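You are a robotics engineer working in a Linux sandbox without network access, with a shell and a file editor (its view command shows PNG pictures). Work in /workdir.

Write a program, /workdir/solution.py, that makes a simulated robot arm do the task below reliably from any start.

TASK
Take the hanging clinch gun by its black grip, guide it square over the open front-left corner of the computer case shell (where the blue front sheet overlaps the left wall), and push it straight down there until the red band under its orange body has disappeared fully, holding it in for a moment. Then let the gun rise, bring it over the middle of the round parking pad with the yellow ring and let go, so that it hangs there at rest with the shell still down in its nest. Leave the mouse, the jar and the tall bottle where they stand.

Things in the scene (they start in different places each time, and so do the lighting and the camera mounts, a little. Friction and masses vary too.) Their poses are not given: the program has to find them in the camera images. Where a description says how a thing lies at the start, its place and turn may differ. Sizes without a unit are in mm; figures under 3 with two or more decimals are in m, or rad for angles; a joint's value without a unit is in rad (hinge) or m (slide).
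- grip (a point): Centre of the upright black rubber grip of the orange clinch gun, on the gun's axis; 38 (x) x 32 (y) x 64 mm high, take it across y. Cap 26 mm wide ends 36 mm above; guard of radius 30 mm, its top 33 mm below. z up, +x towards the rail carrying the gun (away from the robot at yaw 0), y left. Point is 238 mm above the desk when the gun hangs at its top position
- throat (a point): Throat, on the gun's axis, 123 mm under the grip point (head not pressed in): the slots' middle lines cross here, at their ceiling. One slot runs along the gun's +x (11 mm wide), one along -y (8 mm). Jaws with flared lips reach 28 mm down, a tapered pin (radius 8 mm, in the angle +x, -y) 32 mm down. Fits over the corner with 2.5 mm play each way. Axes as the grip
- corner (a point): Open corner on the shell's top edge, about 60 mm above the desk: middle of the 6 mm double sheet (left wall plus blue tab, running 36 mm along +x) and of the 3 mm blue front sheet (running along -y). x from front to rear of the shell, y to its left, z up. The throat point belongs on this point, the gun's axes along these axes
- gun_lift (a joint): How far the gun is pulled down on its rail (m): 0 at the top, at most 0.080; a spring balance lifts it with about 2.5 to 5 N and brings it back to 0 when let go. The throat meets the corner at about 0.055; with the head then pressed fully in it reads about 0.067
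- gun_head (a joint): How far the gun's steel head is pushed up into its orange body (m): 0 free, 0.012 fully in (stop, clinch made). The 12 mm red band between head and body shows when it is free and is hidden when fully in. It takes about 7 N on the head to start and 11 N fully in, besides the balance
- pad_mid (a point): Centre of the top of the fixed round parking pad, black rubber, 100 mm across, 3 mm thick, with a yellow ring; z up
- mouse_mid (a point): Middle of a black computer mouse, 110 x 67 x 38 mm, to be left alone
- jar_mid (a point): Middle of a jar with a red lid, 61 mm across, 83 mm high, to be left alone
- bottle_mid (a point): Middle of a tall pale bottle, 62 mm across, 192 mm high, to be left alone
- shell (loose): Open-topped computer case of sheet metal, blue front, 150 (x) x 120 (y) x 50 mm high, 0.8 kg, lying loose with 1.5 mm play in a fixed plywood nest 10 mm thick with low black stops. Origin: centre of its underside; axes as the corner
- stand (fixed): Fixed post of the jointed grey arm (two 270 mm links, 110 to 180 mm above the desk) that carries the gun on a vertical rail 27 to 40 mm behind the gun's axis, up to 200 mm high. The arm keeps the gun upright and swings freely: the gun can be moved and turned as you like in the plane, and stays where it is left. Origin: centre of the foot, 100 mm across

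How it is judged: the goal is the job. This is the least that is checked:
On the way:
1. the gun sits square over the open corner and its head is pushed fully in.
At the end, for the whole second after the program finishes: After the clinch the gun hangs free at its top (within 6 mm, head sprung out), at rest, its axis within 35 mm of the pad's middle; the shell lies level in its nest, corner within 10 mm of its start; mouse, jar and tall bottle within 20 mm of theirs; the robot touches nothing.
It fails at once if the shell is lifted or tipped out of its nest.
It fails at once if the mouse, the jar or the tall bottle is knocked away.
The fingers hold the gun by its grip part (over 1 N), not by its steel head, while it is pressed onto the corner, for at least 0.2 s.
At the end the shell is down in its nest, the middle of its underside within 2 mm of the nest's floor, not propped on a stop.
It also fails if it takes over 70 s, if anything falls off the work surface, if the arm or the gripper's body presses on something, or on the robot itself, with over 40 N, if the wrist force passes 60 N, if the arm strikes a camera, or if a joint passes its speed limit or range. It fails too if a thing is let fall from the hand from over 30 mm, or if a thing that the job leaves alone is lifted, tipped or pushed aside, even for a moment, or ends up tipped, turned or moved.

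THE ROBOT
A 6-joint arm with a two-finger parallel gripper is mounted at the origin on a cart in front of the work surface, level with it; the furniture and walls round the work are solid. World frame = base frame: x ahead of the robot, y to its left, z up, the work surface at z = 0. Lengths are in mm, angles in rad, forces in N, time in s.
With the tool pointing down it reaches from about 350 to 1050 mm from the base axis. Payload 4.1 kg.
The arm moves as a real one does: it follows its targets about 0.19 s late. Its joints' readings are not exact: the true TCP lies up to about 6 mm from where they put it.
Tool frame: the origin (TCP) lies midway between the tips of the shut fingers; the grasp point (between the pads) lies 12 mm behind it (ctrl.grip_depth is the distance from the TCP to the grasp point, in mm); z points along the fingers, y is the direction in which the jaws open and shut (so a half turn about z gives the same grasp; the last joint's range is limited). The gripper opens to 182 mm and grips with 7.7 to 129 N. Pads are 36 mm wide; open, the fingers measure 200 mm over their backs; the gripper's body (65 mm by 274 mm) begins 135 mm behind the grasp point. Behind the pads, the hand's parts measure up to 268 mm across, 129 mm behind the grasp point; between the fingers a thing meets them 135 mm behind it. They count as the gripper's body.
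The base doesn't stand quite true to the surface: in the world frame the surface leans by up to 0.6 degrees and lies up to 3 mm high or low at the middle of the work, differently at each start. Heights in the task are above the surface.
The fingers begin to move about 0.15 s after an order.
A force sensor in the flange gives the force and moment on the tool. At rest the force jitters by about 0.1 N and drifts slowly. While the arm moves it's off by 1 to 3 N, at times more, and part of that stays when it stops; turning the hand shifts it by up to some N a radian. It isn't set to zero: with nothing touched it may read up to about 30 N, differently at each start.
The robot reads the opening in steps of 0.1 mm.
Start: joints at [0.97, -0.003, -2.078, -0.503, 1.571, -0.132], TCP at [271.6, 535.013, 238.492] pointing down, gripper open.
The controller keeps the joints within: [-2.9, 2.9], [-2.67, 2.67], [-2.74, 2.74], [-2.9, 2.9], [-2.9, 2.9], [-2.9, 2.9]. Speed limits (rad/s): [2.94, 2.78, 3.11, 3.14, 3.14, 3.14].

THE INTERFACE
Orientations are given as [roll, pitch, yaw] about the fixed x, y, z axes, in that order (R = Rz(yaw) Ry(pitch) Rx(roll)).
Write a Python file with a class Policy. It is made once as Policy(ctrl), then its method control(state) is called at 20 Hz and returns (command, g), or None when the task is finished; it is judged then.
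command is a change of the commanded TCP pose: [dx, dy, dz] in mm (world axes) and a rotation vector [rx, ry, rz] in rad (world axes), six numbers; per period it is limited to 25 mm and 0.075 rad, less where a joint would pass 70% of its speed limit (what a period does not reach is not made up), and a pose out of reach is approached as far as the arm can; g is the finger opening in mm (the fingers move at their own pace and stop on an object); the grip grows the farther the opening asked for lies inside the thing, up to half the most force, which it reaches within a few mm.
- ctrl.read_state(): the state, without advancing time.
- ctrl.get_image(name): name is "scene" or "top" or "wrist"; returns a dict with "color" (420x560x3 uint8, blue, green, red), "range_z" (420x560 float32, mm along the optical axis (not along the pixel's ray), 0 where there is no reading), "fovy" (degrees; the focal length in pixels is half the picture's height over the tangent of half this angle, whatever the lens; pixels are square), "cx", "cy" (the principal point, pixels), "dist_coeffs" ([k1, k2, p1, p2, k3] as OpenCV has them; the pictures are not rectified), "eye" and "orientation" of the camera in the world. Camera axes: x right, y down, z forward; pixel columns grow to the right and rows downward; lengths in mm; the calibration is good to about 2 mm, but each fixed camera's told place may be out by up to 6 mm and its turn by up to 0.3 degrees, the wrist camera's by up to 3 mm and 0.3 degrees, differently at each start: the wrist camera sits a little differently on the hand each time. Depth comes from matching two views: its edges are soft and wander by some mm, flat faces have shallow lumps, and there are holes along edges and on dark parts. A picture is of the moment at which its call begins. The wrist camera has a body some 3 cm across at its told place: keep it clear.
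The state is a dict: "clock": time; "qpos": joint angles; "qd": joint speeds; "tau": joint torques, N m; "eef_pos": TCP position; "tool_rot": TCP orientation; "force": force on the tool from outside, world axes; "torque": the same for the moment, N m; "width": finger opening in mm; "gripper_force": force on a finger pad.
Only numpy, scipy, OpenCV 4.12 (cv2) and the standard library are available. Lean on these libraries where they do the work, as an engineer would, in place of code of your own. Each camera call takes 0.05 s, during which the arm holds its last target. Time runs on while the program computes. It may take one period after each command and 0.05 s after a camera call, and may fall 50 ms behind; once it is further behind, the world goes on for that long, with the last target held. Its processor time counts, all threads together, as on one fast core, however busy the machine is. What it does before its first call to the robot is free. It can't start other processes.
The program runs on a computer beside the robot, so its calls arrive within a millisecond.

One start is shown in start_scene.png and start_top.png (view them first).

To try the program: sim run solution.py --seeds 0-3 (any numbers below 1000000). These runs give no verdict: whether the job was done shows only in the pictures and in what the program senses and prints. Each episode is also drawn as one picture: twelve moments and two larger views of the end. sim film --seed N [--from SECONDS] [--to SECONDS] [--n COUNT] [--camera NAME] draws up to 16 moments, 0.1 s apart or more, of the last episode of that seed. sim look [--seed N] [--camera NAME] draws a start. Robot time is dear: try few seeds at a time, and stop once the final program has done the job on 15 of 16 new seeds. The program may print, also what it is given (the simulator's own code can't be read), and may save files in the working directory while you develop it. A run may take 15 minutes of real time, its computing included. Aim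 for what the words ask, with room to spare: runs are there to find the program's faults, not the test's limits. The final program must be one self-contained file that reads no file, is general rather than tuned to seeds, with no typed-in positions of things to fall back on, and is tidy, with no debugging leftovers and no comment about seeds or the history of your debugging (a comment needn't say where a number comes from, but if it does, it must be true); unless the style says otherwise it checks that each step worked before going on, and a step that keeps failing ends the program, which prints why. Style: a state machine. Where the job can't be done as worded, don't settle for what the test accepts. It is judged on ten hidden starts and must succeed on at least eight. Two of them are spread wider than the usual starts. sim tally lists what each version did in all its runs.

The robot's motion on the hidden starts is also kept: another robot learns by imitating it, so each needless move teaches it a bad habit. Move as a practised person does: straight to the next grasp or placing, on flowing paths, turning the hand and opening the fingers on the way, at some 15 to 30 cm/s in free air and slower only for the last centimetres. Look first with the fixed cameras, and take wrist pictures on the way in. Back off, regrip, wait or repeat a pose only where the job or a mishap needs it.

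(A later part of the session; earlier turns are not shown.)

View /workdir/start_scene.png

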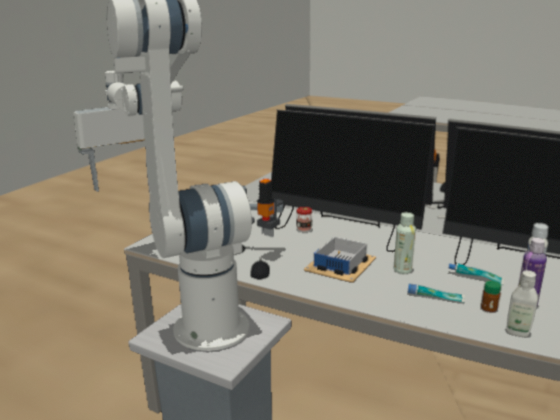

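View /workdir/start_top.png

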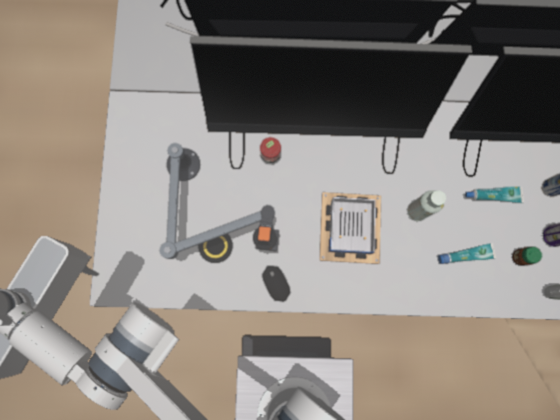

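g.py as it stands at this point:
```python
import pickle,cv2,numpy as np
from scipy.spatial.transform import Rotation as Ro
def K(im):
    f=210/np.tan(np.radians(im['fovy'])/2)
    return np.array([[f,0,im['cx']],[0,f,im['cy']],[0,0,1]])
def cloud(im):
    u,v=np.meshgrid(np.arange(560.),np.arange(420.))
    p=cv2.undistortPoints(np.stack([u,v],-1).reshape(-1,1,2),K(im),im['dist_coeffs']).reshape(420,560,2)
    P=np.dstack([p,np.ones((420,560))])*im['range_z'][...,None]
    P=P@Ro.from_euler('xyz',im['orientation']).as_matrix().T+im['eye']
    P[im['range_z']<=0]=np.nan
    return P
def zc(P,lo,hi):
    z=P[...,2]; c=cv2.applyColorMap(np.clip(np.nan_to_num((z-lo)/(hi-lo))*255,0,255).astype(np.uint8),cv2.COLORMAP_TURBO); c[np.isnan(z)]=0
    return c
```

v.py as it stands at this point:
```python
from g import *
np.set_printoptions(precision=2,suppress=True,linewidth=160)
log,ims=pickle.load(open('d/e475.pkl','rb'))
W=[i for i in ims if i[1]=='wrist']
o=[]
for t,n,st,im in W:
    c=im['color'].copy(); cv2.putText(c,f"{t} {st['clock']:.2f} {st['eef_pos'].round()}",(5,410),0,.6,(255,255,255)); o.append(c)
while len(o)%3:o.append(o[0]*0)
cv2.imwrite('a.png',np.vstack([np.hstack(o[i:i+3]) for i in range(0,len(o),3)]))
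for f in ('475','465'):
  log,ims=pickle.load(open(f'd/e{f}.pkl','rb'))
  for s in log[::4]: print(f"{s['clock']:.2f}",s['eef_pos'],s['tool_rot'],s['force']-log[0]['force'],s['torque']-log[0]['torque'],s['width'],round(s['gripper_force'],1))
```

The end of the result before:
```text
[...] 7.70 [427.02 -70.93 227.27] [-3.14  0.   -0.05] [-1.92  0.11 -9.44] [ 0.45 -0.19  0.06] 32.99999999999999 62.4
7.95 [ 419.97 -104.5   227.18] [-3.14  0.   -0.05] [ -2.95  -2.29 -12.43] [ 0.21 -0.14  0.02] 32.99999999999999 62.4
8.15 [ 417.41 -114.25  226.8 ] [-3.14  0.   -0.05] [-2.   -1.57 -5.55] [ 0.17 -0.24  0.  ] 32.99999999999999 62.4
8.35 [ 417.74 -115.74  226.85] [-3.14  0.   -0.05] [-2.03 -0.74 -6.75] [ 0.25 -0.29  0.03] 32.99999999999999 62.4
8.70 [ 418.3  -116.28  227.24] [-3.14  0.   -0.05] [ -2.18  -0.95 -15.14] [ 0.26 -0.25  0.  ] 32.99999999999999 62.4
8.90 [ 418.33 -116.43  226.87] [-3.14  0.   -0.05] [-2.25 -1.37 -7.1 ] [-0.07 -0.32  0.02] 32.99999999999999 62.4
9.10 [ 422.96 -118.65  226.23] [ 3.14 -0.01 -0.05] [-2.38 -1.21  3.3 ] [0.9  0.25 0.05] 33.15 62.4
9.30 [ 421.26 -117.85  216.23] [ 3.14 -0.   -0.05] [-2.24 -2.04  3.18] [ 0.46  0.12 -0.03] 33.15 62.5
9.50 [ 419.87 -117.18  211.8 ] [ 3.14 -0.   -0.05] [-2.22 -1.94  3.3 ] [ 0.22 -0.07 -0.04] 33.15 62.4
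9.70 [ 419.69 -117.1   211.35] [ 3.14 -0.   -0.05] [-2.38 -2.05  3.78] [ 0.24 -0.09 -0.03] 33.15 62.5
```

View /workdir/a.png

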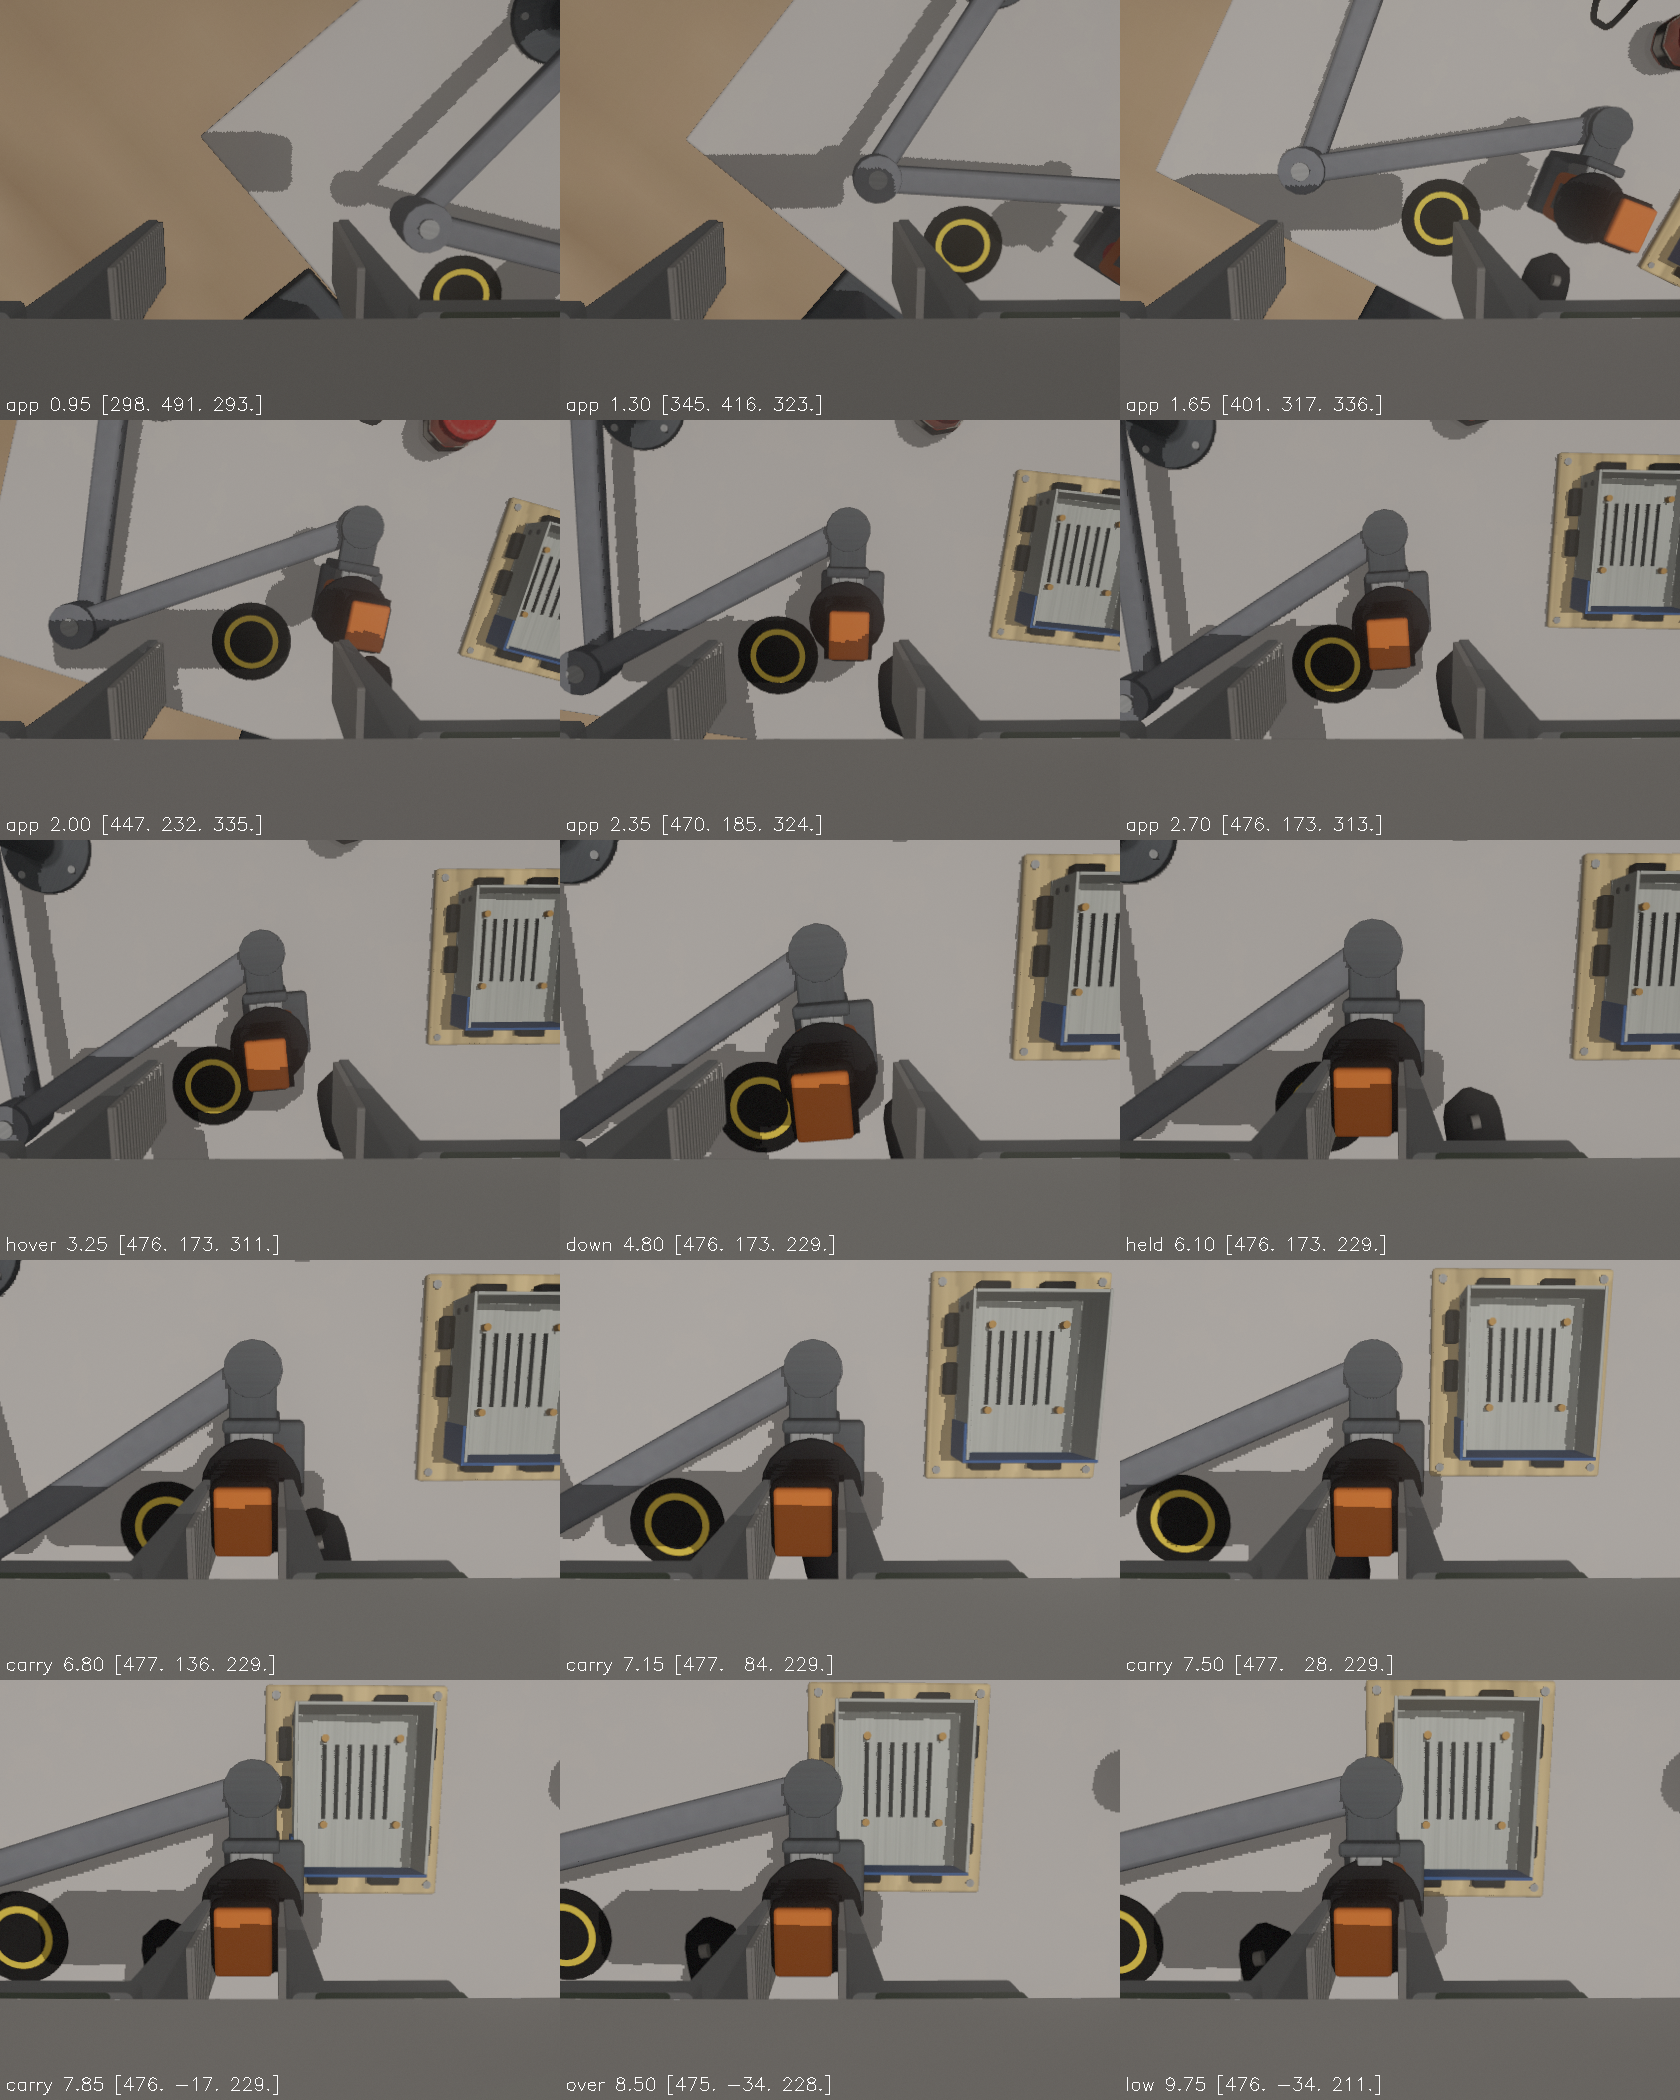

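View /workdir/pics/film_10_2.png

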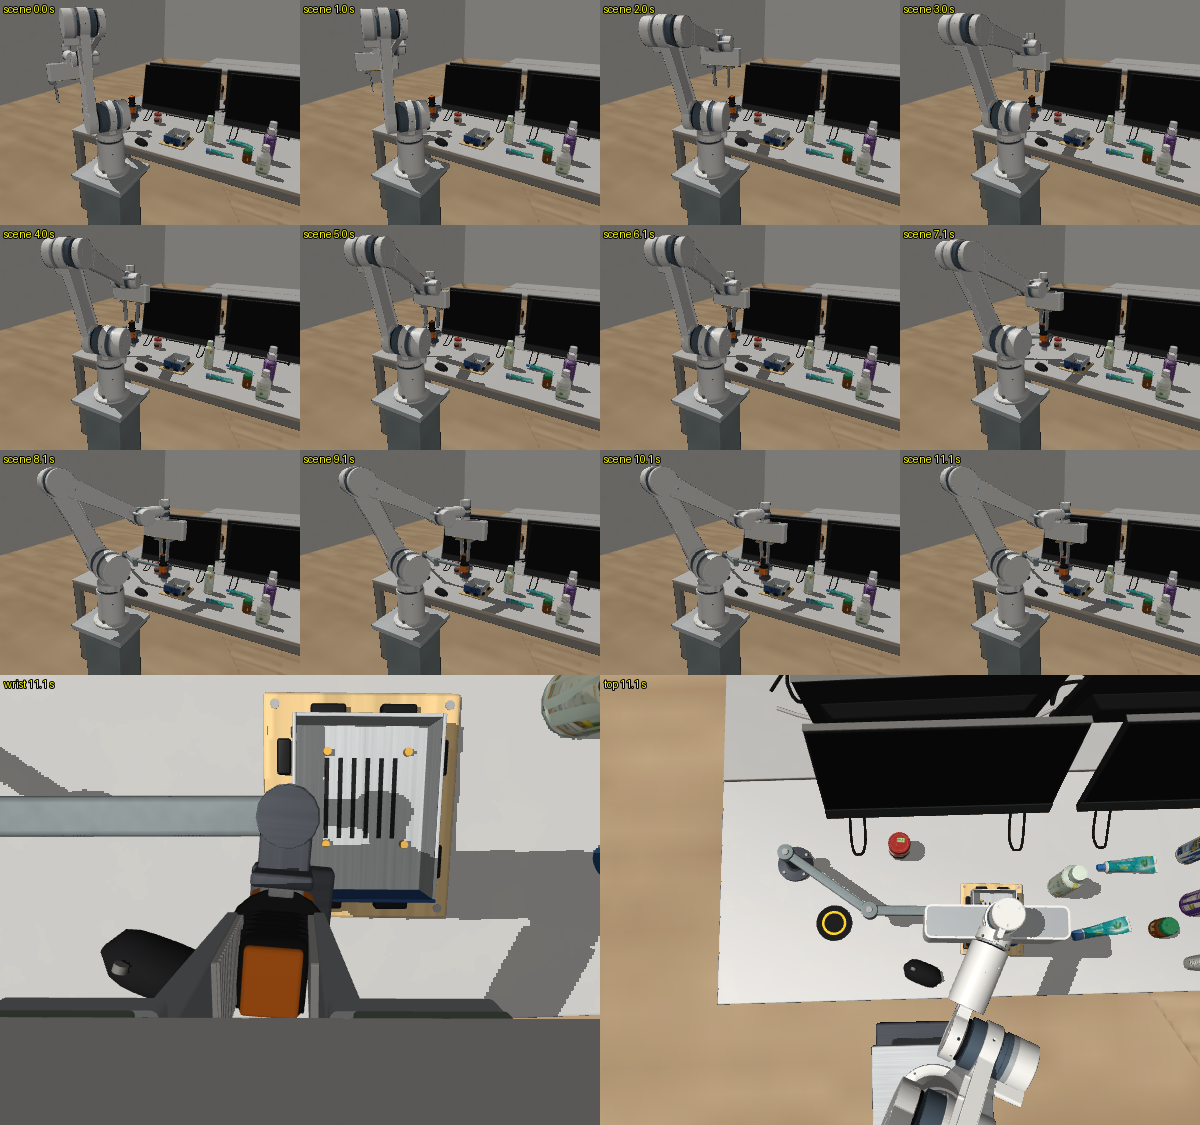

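```bash
cd /workdir; cat > v.py <<'E'
from g import *
o=[]
for f in ('475','465'):
  log,ims=pickle.load(open(f'd/e{f}.pkl','rb'))
  W=[i for i in ims if i[1]=='wrist']
  a=W[11][3]['color'][0:230,290:520] if f=='475' else W[11][3]['color'][0:230,330:560]
  b=W[13][3]['color'][0:230,230:460]
  o.append(np.hstack([cv2.resize(x,None,fx=4,fy=4,interpolation=cv2.INTER_CUBIC) for x in (a,b)]))
cv2.imwrite('a.png',np.vstack(o))
o=[]
for f in ('475','465'):
  log,ims=pickle.load(open(f'd/e{f}.pkl','rb'))
  W=[i for i in ims if i[1]=='wrist']
  o.append(np.hstack([cv2.resize(x[70:330,180:330],None,fx=3,fy=3,interpolation=cv2.INTER_CUBIC) for x in (W[6][3]['color'],zc(cloud(W[6][3]),100,290),W[8][3]['color'],zc(cloud(W[8][3]),100,290))]))
cv2.imwrite('b.png',np.vstack(o))
cv2.imwrite('c.png',np.hstack([zc(cloud(W[11][3]),-10,70),zc(cloud(W[13][3]),-10,10),cv2.resize([i for i in ims if i[1]=='scene'][1][3]['color'][170:310,260:420],(480,420),interpolation=2)]))
E
python3 v.py
```

View /workdir/a.png

View /workdir/b.png

View /workdir/c.png

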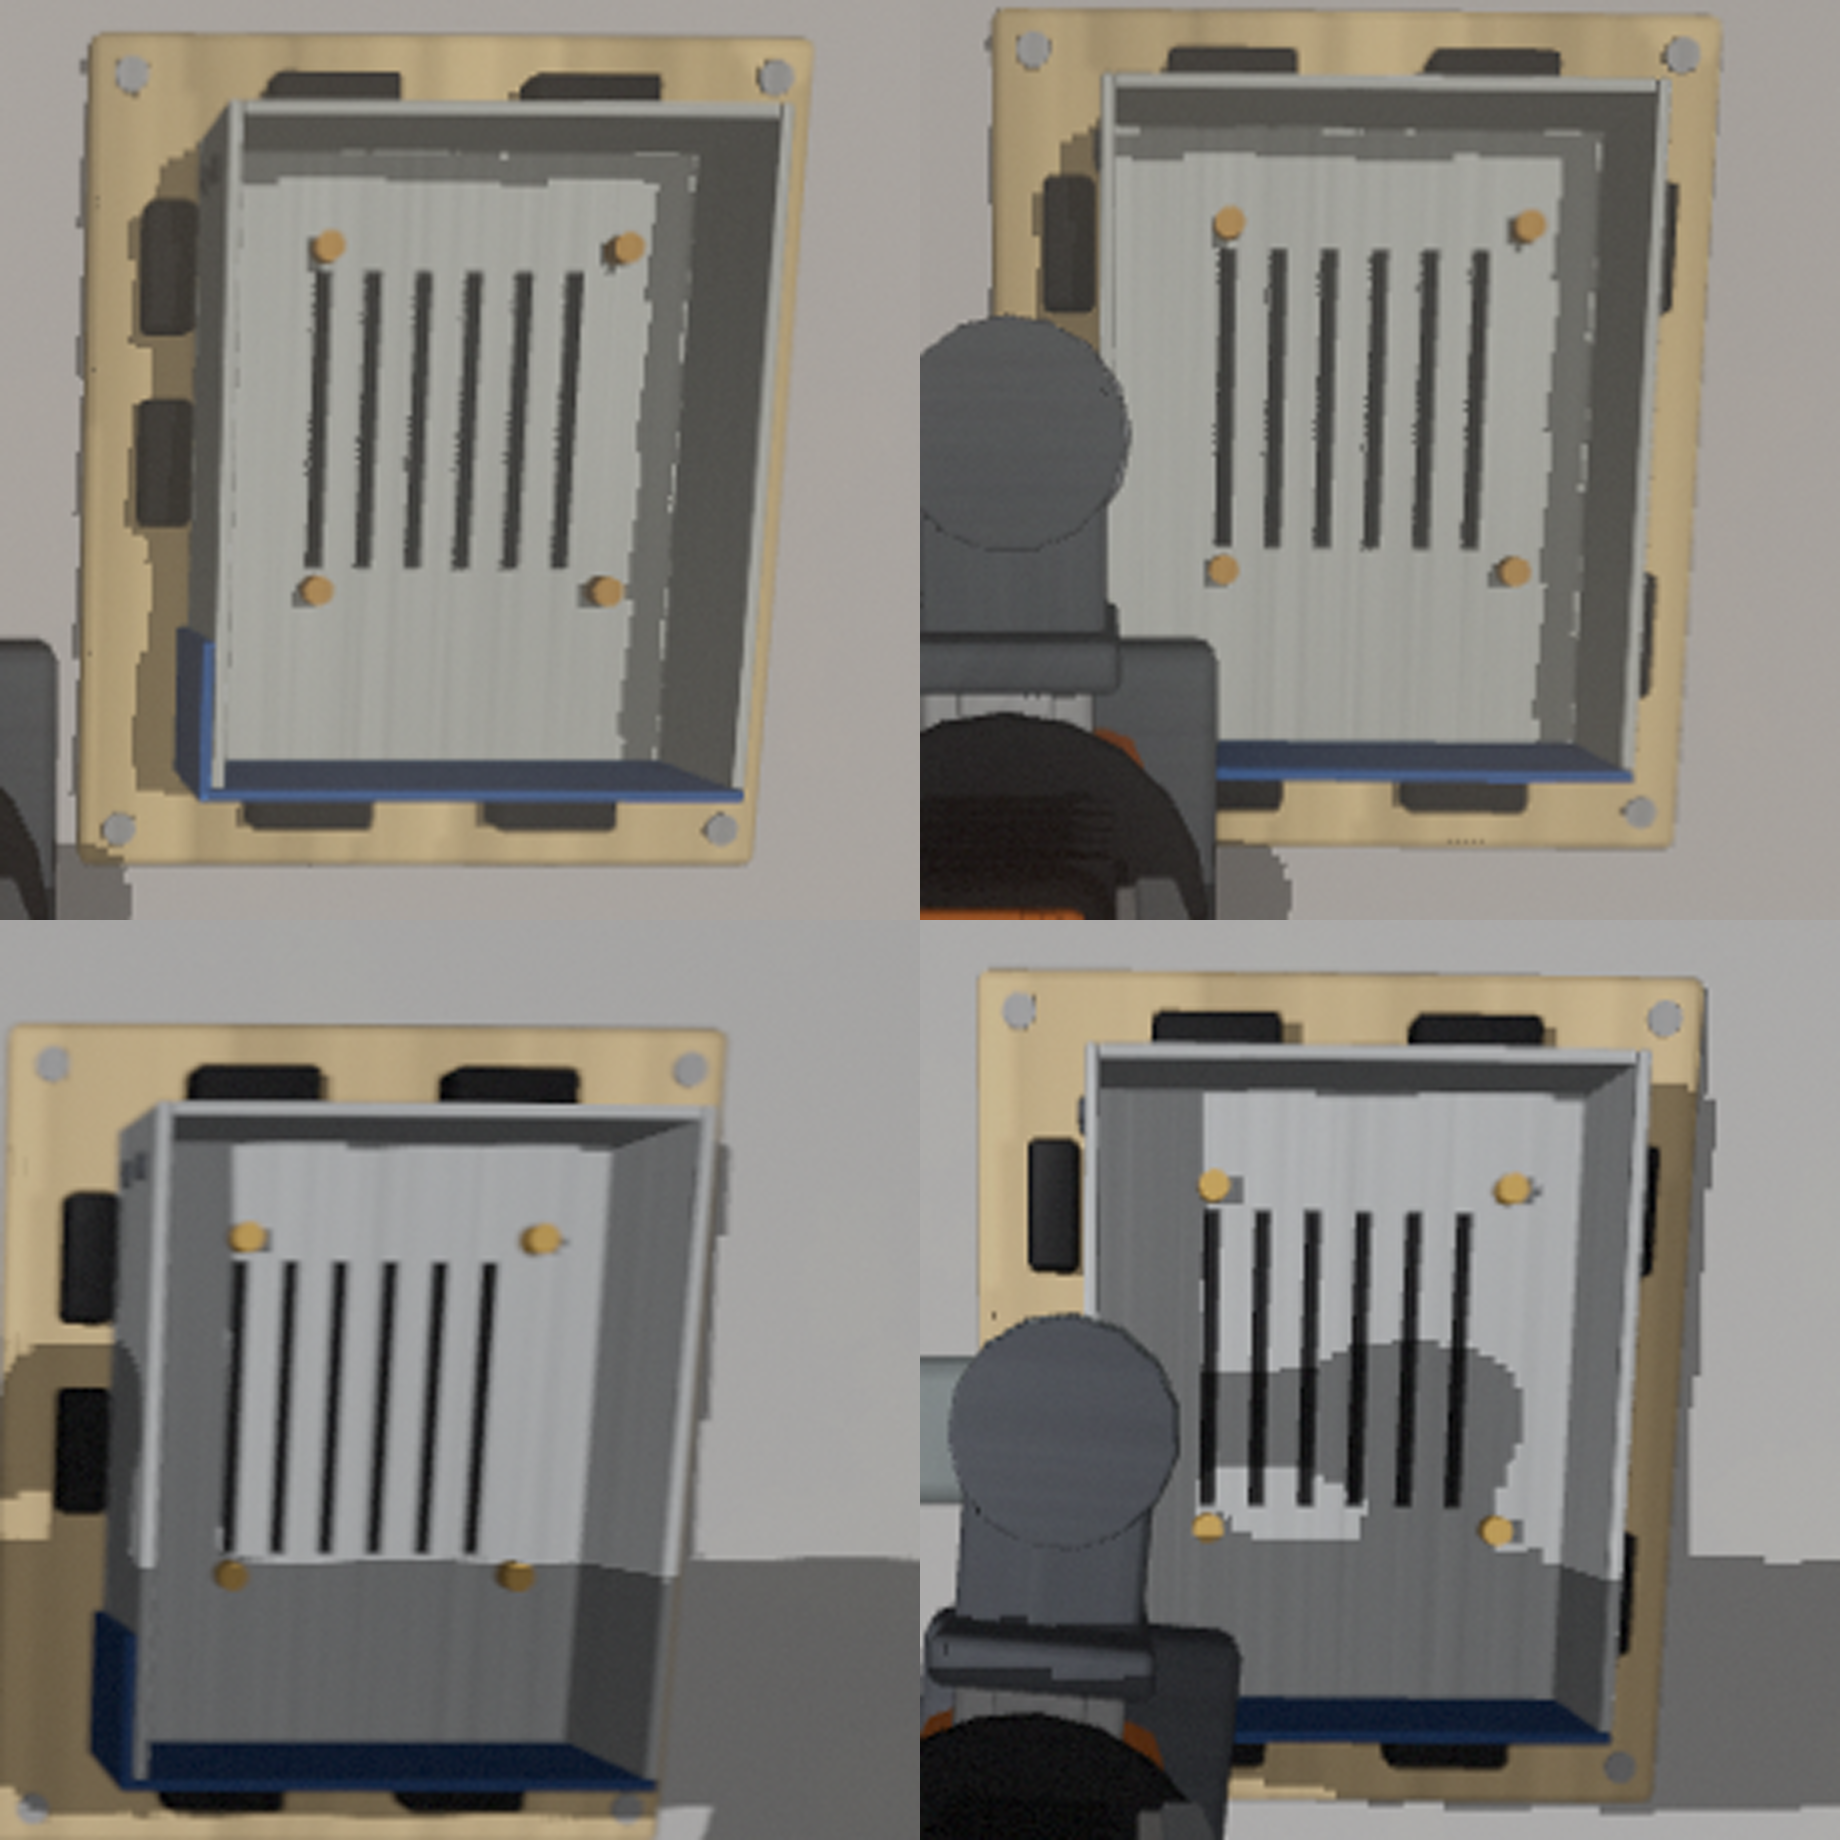

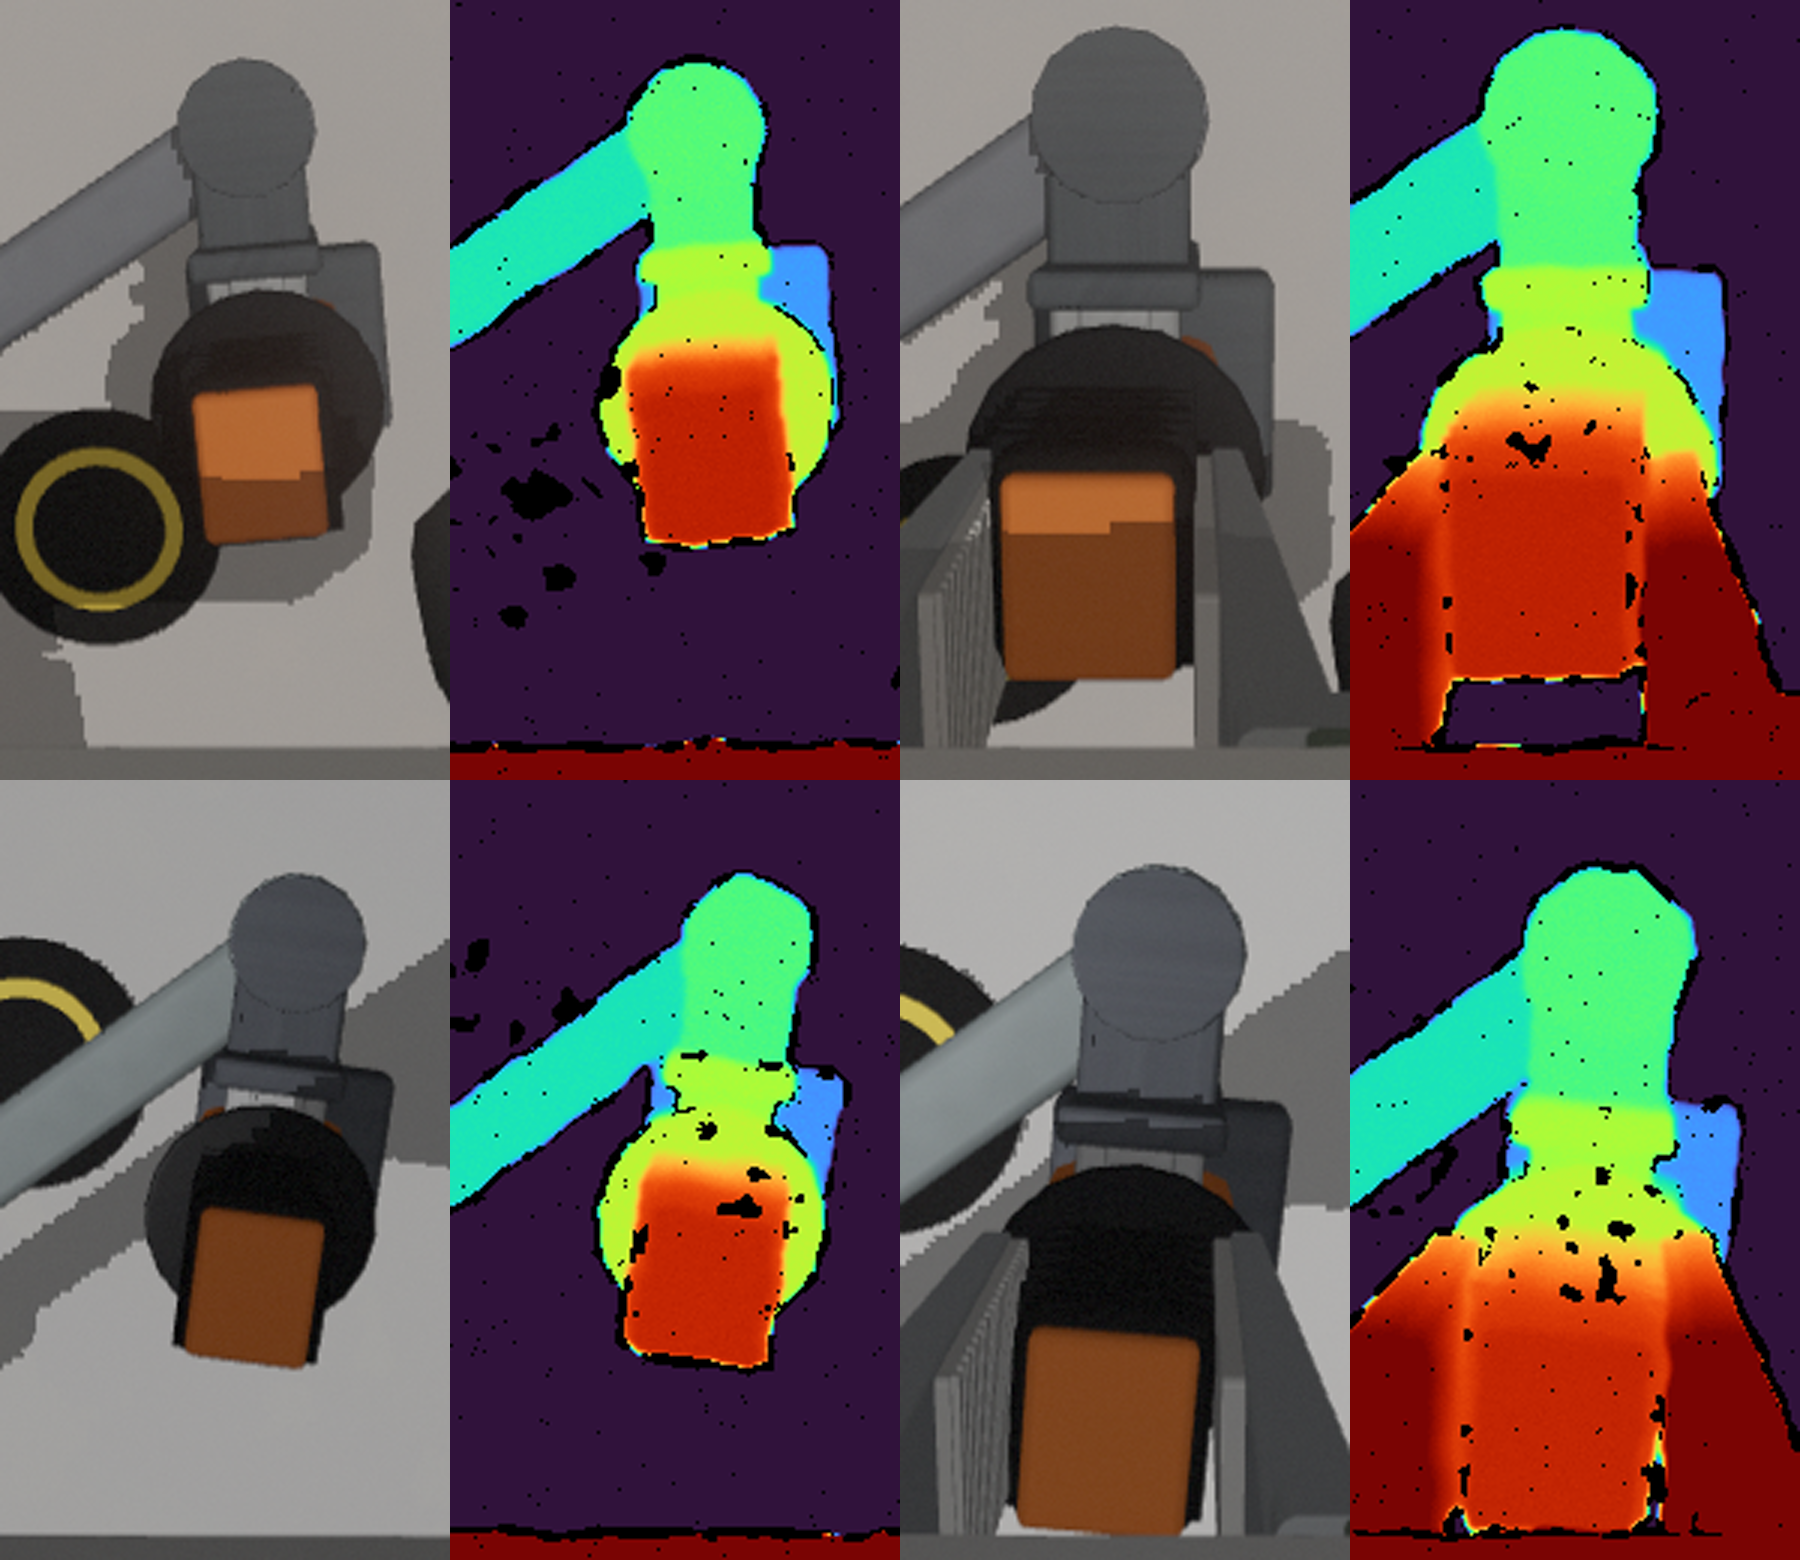

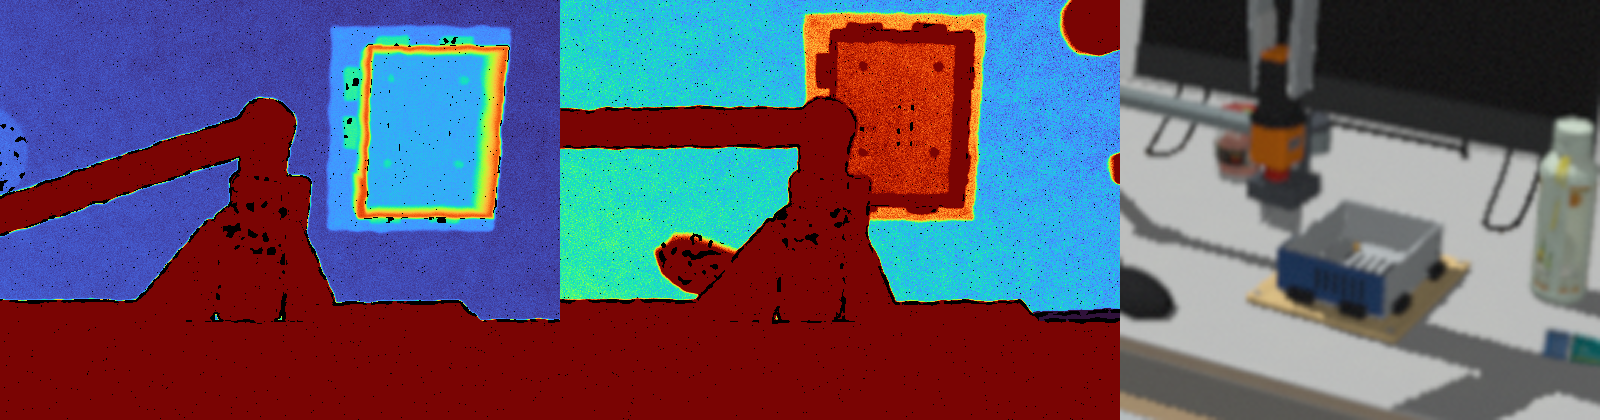

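```bash
cd /workdir; cat > v.py <<'E'
from g import *
np.set_printoptions(precision=2,suppress=True,linewidth=160)
log,ims=pickle.load(open(f'd/e475.pkl','rb'))
q0=None
for s in log:
    if 7.9<s['clock']:
        if q0 is None:q0=s['qpos']
        print(f"{s['clock']:.2f}",s['eef_pos'],(s['qpos']-q0)*1e3,s['tau'],round(s['tool_rot'][1]*1e3,1))
def plane(P):
    p=P[:300:4,::4].reshape(-1,3); p=p[abs(p[:,2])<12]
    A=np.c_[p[:,:2]-np.median(p[:,:2],0),np.ones(len(p))]; c=np.array([0,0,np.median(p[:,2])])
    for t in (5,3,2,2):
        m=abs(A@c-p[:,2])<t; c=np.linalg.lstsq(A[m],p[m,2],rcond=None)[0]
    return c,np.median(p[:,:2],0),np.std((A@c-p[:,2])[m])
for f in ('475','465'):
  log,ims=pickle.load(open(f'd/e{f}.pkl','rb'))
  for t,n,st,im in ims:
    if n!='wrist':continue
    P=cloud(im); c,m,sd=plane(P)
    h=cv2.cvtColor(im['color'],cv2.COLOR_BGR2HSV)
    k=(h[...,0]>5)&(h[...,0]<22)&(h[...,1]>120)&(P[...,2]>250)
    R=Ro.from_euler('xyz',st['tool_rot'])
    s=''
    if k.sum()>300:
        H=P[k][:,2]-(P[k][:,:2]-m)@c[:2]-c[2]; s=f'{np.median(H):.1f} {np.median(P[k],0)} {np.median(h[k],0)}'
    print(t,c[:2]*1e3,round(c[2]+([480,100]-m)@c[:2],1),round(sd,2),R.inv().apply(im['eye']-st['eef_pos']),s)
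E
python3 v.py
```

```text
7.95 [475.6  -25.29 228.61] [0. 0. 0. 0. 0. 0.] [-24.3  -16.95  21.4   -0.94  -0.05  -1.18] -0.7
8.00 [475.42 -28.22 228.6 ] [-6.18  0.   -0.01  0.03  0.01 -6.08] [-25.63 -12.73  23.31  -0.94  -0.05  -1.21] -0.6
8.05 [475.29 -30.35 228.6 ] [-10.67   0.    -0.     0.05   0.03 -10.89] [-26.    -8.57  25.22  -0.93  -0.05  -1.18] -0.6
8.10 [475.19 -31.83 228.6 ] [-13.78  -0.01  -0.01   0.07   0.02 -14.34] [-26.01  -4.66  27.04  -0.91  -0.06  -1.18] -0.6
8.15 [475.12 -32.75 228.6 ] [-15.73  -0.01  -0.     0.08   0.03 -16.64] [-26.79  -0.85  28.82  -0.9   -0.06  -1.19] -0.6
8.20 [475.08 -33.27 228.59] [-16.82  -0.01  -0.     0.1    0.03 -18.13] [-27.87   2.95  30.6   -0.88  -0.06  -1.19] -0.6
8.25 [475.06 -33.51 228.59] [-17.34  -0.01  -0.     0.13   0.04 -19.08] [-28.82   6.77  32.35  -0.88  -0.07  -1.19] -0.5
8.30 [475.04 -33.62 228.58] [-17.57  -0.    -0.01   0.15   0.04 -19.65] [-29.48  10.59  34.12  -0.86  -0.07  -1.18] -0.5
8.35 [475.04 -33.66 228.58] [-17.67  -0.01   0.     0.17   0.06 -20.01] [-29.87  14.44  35.87  -0.84  -0.08  -1.18] -0.5
8.40 [475.03 -33.69 228.55] [-17.72   0.09   0.01   0.16   0.06 -20.22] [-30.11  14.43  37.62  -0.81  -0.09  -1.18] -0.4
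8.45 [475.01 -33.7  228.34] [-17.78   0.56   0.03   0.14   0.06 -20.34] [-30.12  12.37  39.34  -0.76  -0.09  -1.2 ] -0.0
8.50 [474.96 -33.73 228.05] [-17.84   1.17   0.04   0.15   0.05 -20.39] [-30.07  10.96  41.06  -0.73  -0.1   -1.2 ] 0.6
8.70 [474.83 -33.82 227.35] [-18.1    2.67   0.03   0.14   0.05 -20.49] [-30.03  10.62  47.84  -0.59  -0.12  -1.19] 2.0
8.75 [474.81 -33.84 227.28] [-18.15   2.82   0.04   0.15   0.05 -20.49] [-30.03  11.9   48.59  -0.99  -0.13  -1.19] 2.1
8.80 [474.8  -33.85 227.17] [-18.18   3.07   0.05   0.14   0.06 -20.5 ] [-30.05  14.    47.42  -2.38  -0.14  -1.19] 2.4
8.85 [474.75 -33.86 226.9 ] [-18.22   3.65   0.05   0.12   0.04 -20.49] [-30.06  16.    43.7   -5.31  -0.14  -1.19] 2.9
8.90 [474.66 -33.86 226.39] [-18.25   4.75   0.05   0.12   0.02 -20.48] [-30.    17.25  37.11 -10.06  -0.14  -1.19] 4.0
8.95 [474.81 -33.9  225.76] [-18.26   6.5   -0.01  -0.94   0.03 -20.51] [-30.1   17.05  27.59 -13.41  -0.15  -1.19] 4.7
9.00 [476.37 -34.28 225.94] [-18.27   8.84   0.02  -6.59   0.04 -20.51] [-30.16  16.04  15.26 -12.4   -0.15  -1.19] 1.5
9.05 [478.32 -34.75 226.18] [-18.28  11.67  -0.03 -13.79   0.06 -20.5 ] [-30.05  14.94   2.56 -12.11  -0.16  -1.19] -2.7
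9.10 [479.57 -35.06 225.43] [-18.31  14.75  -1.71 -21.47   0.06 -20.49] [-29.83  14.28  -0.19 -11.49  -0.16  -1.18] -5.5
9.15 [479.51 -35.07 223.16] [-18.33  17.98  -5.59 -28.59   0.05 -20.48] [-29.76  12.84   2.66 -11.68  -0.17  -1.18] -5.5
9.20 [478.66 -34.87 220.09] [-18.35  21.19 -10.65 -35.11   0.04 -20.48] [-29.72  10.66   6.7  -11.9   -0.18  -1.18] -3.8
9.25 [477.64 -34.63 217.01] [-18.36  24.17 -15.66 -40.99   0.04 -20.47] [-29.72   8.17   9.68 -11.95  -0.18  -1.18] -1.8
9.30 [476.82 -34.43 214.49] [-18.36  26.68 -19.76 -45.95   0.03 -20.48] [-29.69   5.93  11.13 -11.85  -0.19  -1.18] -0.2
9.35 [476.32 -34.31 212.76] [-18.36  28.53 -22.64 -49.71   0.03 -20.48] [-29.63   4.98  11.24 -11.77  -0.19  -1.18] 0.7
9.40 [476.11 -34.26 211.78] [-18.35  29.66 -24.38 -52.32   0.03 -20.48] [-29.59   5.73  10.44 -11.71  -0.19  -1.18] 1.0
9.45 [476.11 -34.26 211.36] [-18.35  30.21 -25.31 -54.07   0.03 -20.48] [-29.54   7.32   9.43 -11.67  -0.19  -1.19] 0.7
9.50 [476.19 -34.28 211.24] [-18.35  30.39 -25.79 -55.19   0.03 -20.49] [-29.49   8.86   8.68 -11.67  -0.2   -1.18] 0.3
9.55 [476.26 -34.29 211.23] [-18.35  30.4  -26.08 -55.89   0.03 -20.5 ] [-29.43   9.47   8.27 -11.66  -0.2   -1.18] -0.1
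9.60 [476.29 -34.3  211.2 ] [-18.35  30.4  -26.29 -56.34   0.03 -20.49] [-29.38   9.57   8.14 -11.68  -0.2   -1.17] -0.3
9.65 [476.28 -34.3  211.15] [-18.35  30.4  -26.48 -56.63   0.03 -20.49] [-29.34   9.74   8.14 -11.67  -0.21  -1.18] -0.4
9.70 [476.25 -34.29 211.1 ] [-18.35  30.39 -26.65 -56.83   0.04 -20.49] [-29.3    9.94   8.17 -11.67  -0.21  -1.18] -0.5
9.75 [476.21 -34.28 211.04] [-18.36  30.4  -26.79 -56.93   0.04 -20.48] [-29.24  10.2    8.17 -11.67  -0.21  -1.18] -0.4
app [-12.07  -7.83] 2.0 0.88 [  71.38   12.44 -244.77] 
app [-13.18  -6.37] 1.2 0.91 [  71.38   12.44 -244.77] 
app [-14.25  -5.54] 0.7 0.92 [  71.39   12.43 -244.77] 273.3 [479.06 167.33 273.67] [ 12. 169. 181.]
app [-14.87  -4.2 ] 0.3 0.91 [  71.39   12.44 -244.77] 273.4 [480.05 166.2  273.45] [ 12. 167. 175.]
app [-15.1   -3.42] 0.2 0.9 [  71.38   12.43 -244.77] 273.3 [480.02 166.59 273.36] [ 12. 177. 164.]
app [-15.76  -3.05] 0.3 0.89 [  71.38   12.43 -244.77] 273.2 [480.46 166.73 273.29] [ 12. 182. 158.]
hover [-15.1  -3.2] 0.2 0.9 [  71.38   12.43 -244.77] 273.4 [480.35 166.68 273.4 ] [ 12. 182. 162.]
down [-15.35  -3.12] 0.2 0.83 [  71.39   12.44 -244.77] 273.4 [481.09 166.79 273.37] [ 12. 192. 116.]
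held [-15.3  -3.1] 0.1 0.83 [  71.38   12.43 -244.77] 273.5 [482.87 175.63 273.32] [ 12. 195. 114.]
carry [-15.66  -2.72] 0.1 0.84 [  71.38   12.43 -244.76] 273.5 [483.97 139.37 273.37] [ 12. 194. 118.]
carry [-16.22  -2.16] 0.0 0.84 [  71.38   12.44 -244.77] 273.5 [483.5   87.   273.45] [ 12. 193. 121.]
carry [-16.44  -1.3 ] -0.0 0.84 [  71.38   12.44 -244.77] 273.4 [483.33  30.68 273.46] [ 12. 193. 120.]
carry [-16.62  -0.67] -0.0 0.84 [  71.38   12.44 -244.77] 273.5 [482.7  -13.48 273.49] [ 12. 193. 118.]
over [-16.57  -0.63] -0.0 0.83 [  71.38   12.43 -244.77] 273.0 [481.66 -30.59 273.05] [ 12. 194. 117.]
low [-16.7   -0.57] 0.0 0.82 [  71.38   12.43 -244.77] 256.1 [483.15 -31.25 256.09] [ 12. 193. 118.]
app [ 1.68 -1.61] -0.0 0.88 [  71.38   12.44 -244.77] 
app [ 0.29 -0.51] -1.1 0.9 [  71.38   12.44 -244.78] 
app [-1.74 -0.2 ] -2.0 0.91 [  71.38   12.44 -244.77] 274.0 [459.92 155.25 272.05] [ 12. 192. 171.]
app [-2.79  0.56] -2.6 0.9 [  71.38   12.44 -244.78] 274.0 [462.9  153.71 271.54] [ 13. 189. 181.]
app [-3.81  1.21] -2.8 0.92 [  71.38   12.44 -244.77] 274.1 [460.3  154.54 271.41] [ 12. 199. 109.]
app [-3.74  1.38] -2.8 0.91 [  71.38   12.44 -244.77] 274.1 [460.41 155.06 271.41] [ 12. 200. 111.]
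hover [-3.68  1.51] -2.8 0.89 [  71.38   12.44 -244.77] 274.1 [460.55 155.05 271.45] [ 12. 200. 111.]
down [-3.9   1.43] -2.7 0.84 [  71.38   12.44 -244.77] 274.1 [460.84 155.41 271.59] [ 12. 197. 124.]
held [-3.85  1.37] -2.7 0.84 [  71.38   12.44 -244.77] 274.2 [460.69 159.9  271.63] [ 12. 196. 126.]
carry [-4.3   2.03] -3.0 0.84 [  71.38   12.44 -244.76] 274.2 [453.28 111.69 271.34] [ 12. 196. 125.]
carry [-5.02  2.88] -3.3 0.84 [  71.38   12.44 -244.77] 274.1 [441.16  41.86 270.88] [ 12. 198. 119.]
carry [-4.93  3.63] -3.6 0.84 [  71.38   12.44 -244.77] 274.2 [428.09 -33.24 270.37] [ 12. 198. 118.]
carry [-5.24  4.68] -3.7 0.83 [  71.38   12.44 -244.77] 274.2 [416.98 -92.6  269.96] [ 12. 198. 121.]
over [-4.99  4.95] -3.7 0.84 [  71.38   12.44 -244.77] 274.2 [ 412.45 -115.74  269.79] [ 12. 197. 122.]
low [-5.27  5.03] -3.6 0.82 [  71.38   12.44 -244.77] 259.1 [ 414.03 -116.77  254.7 ] [ 12. 197. 123.]
```

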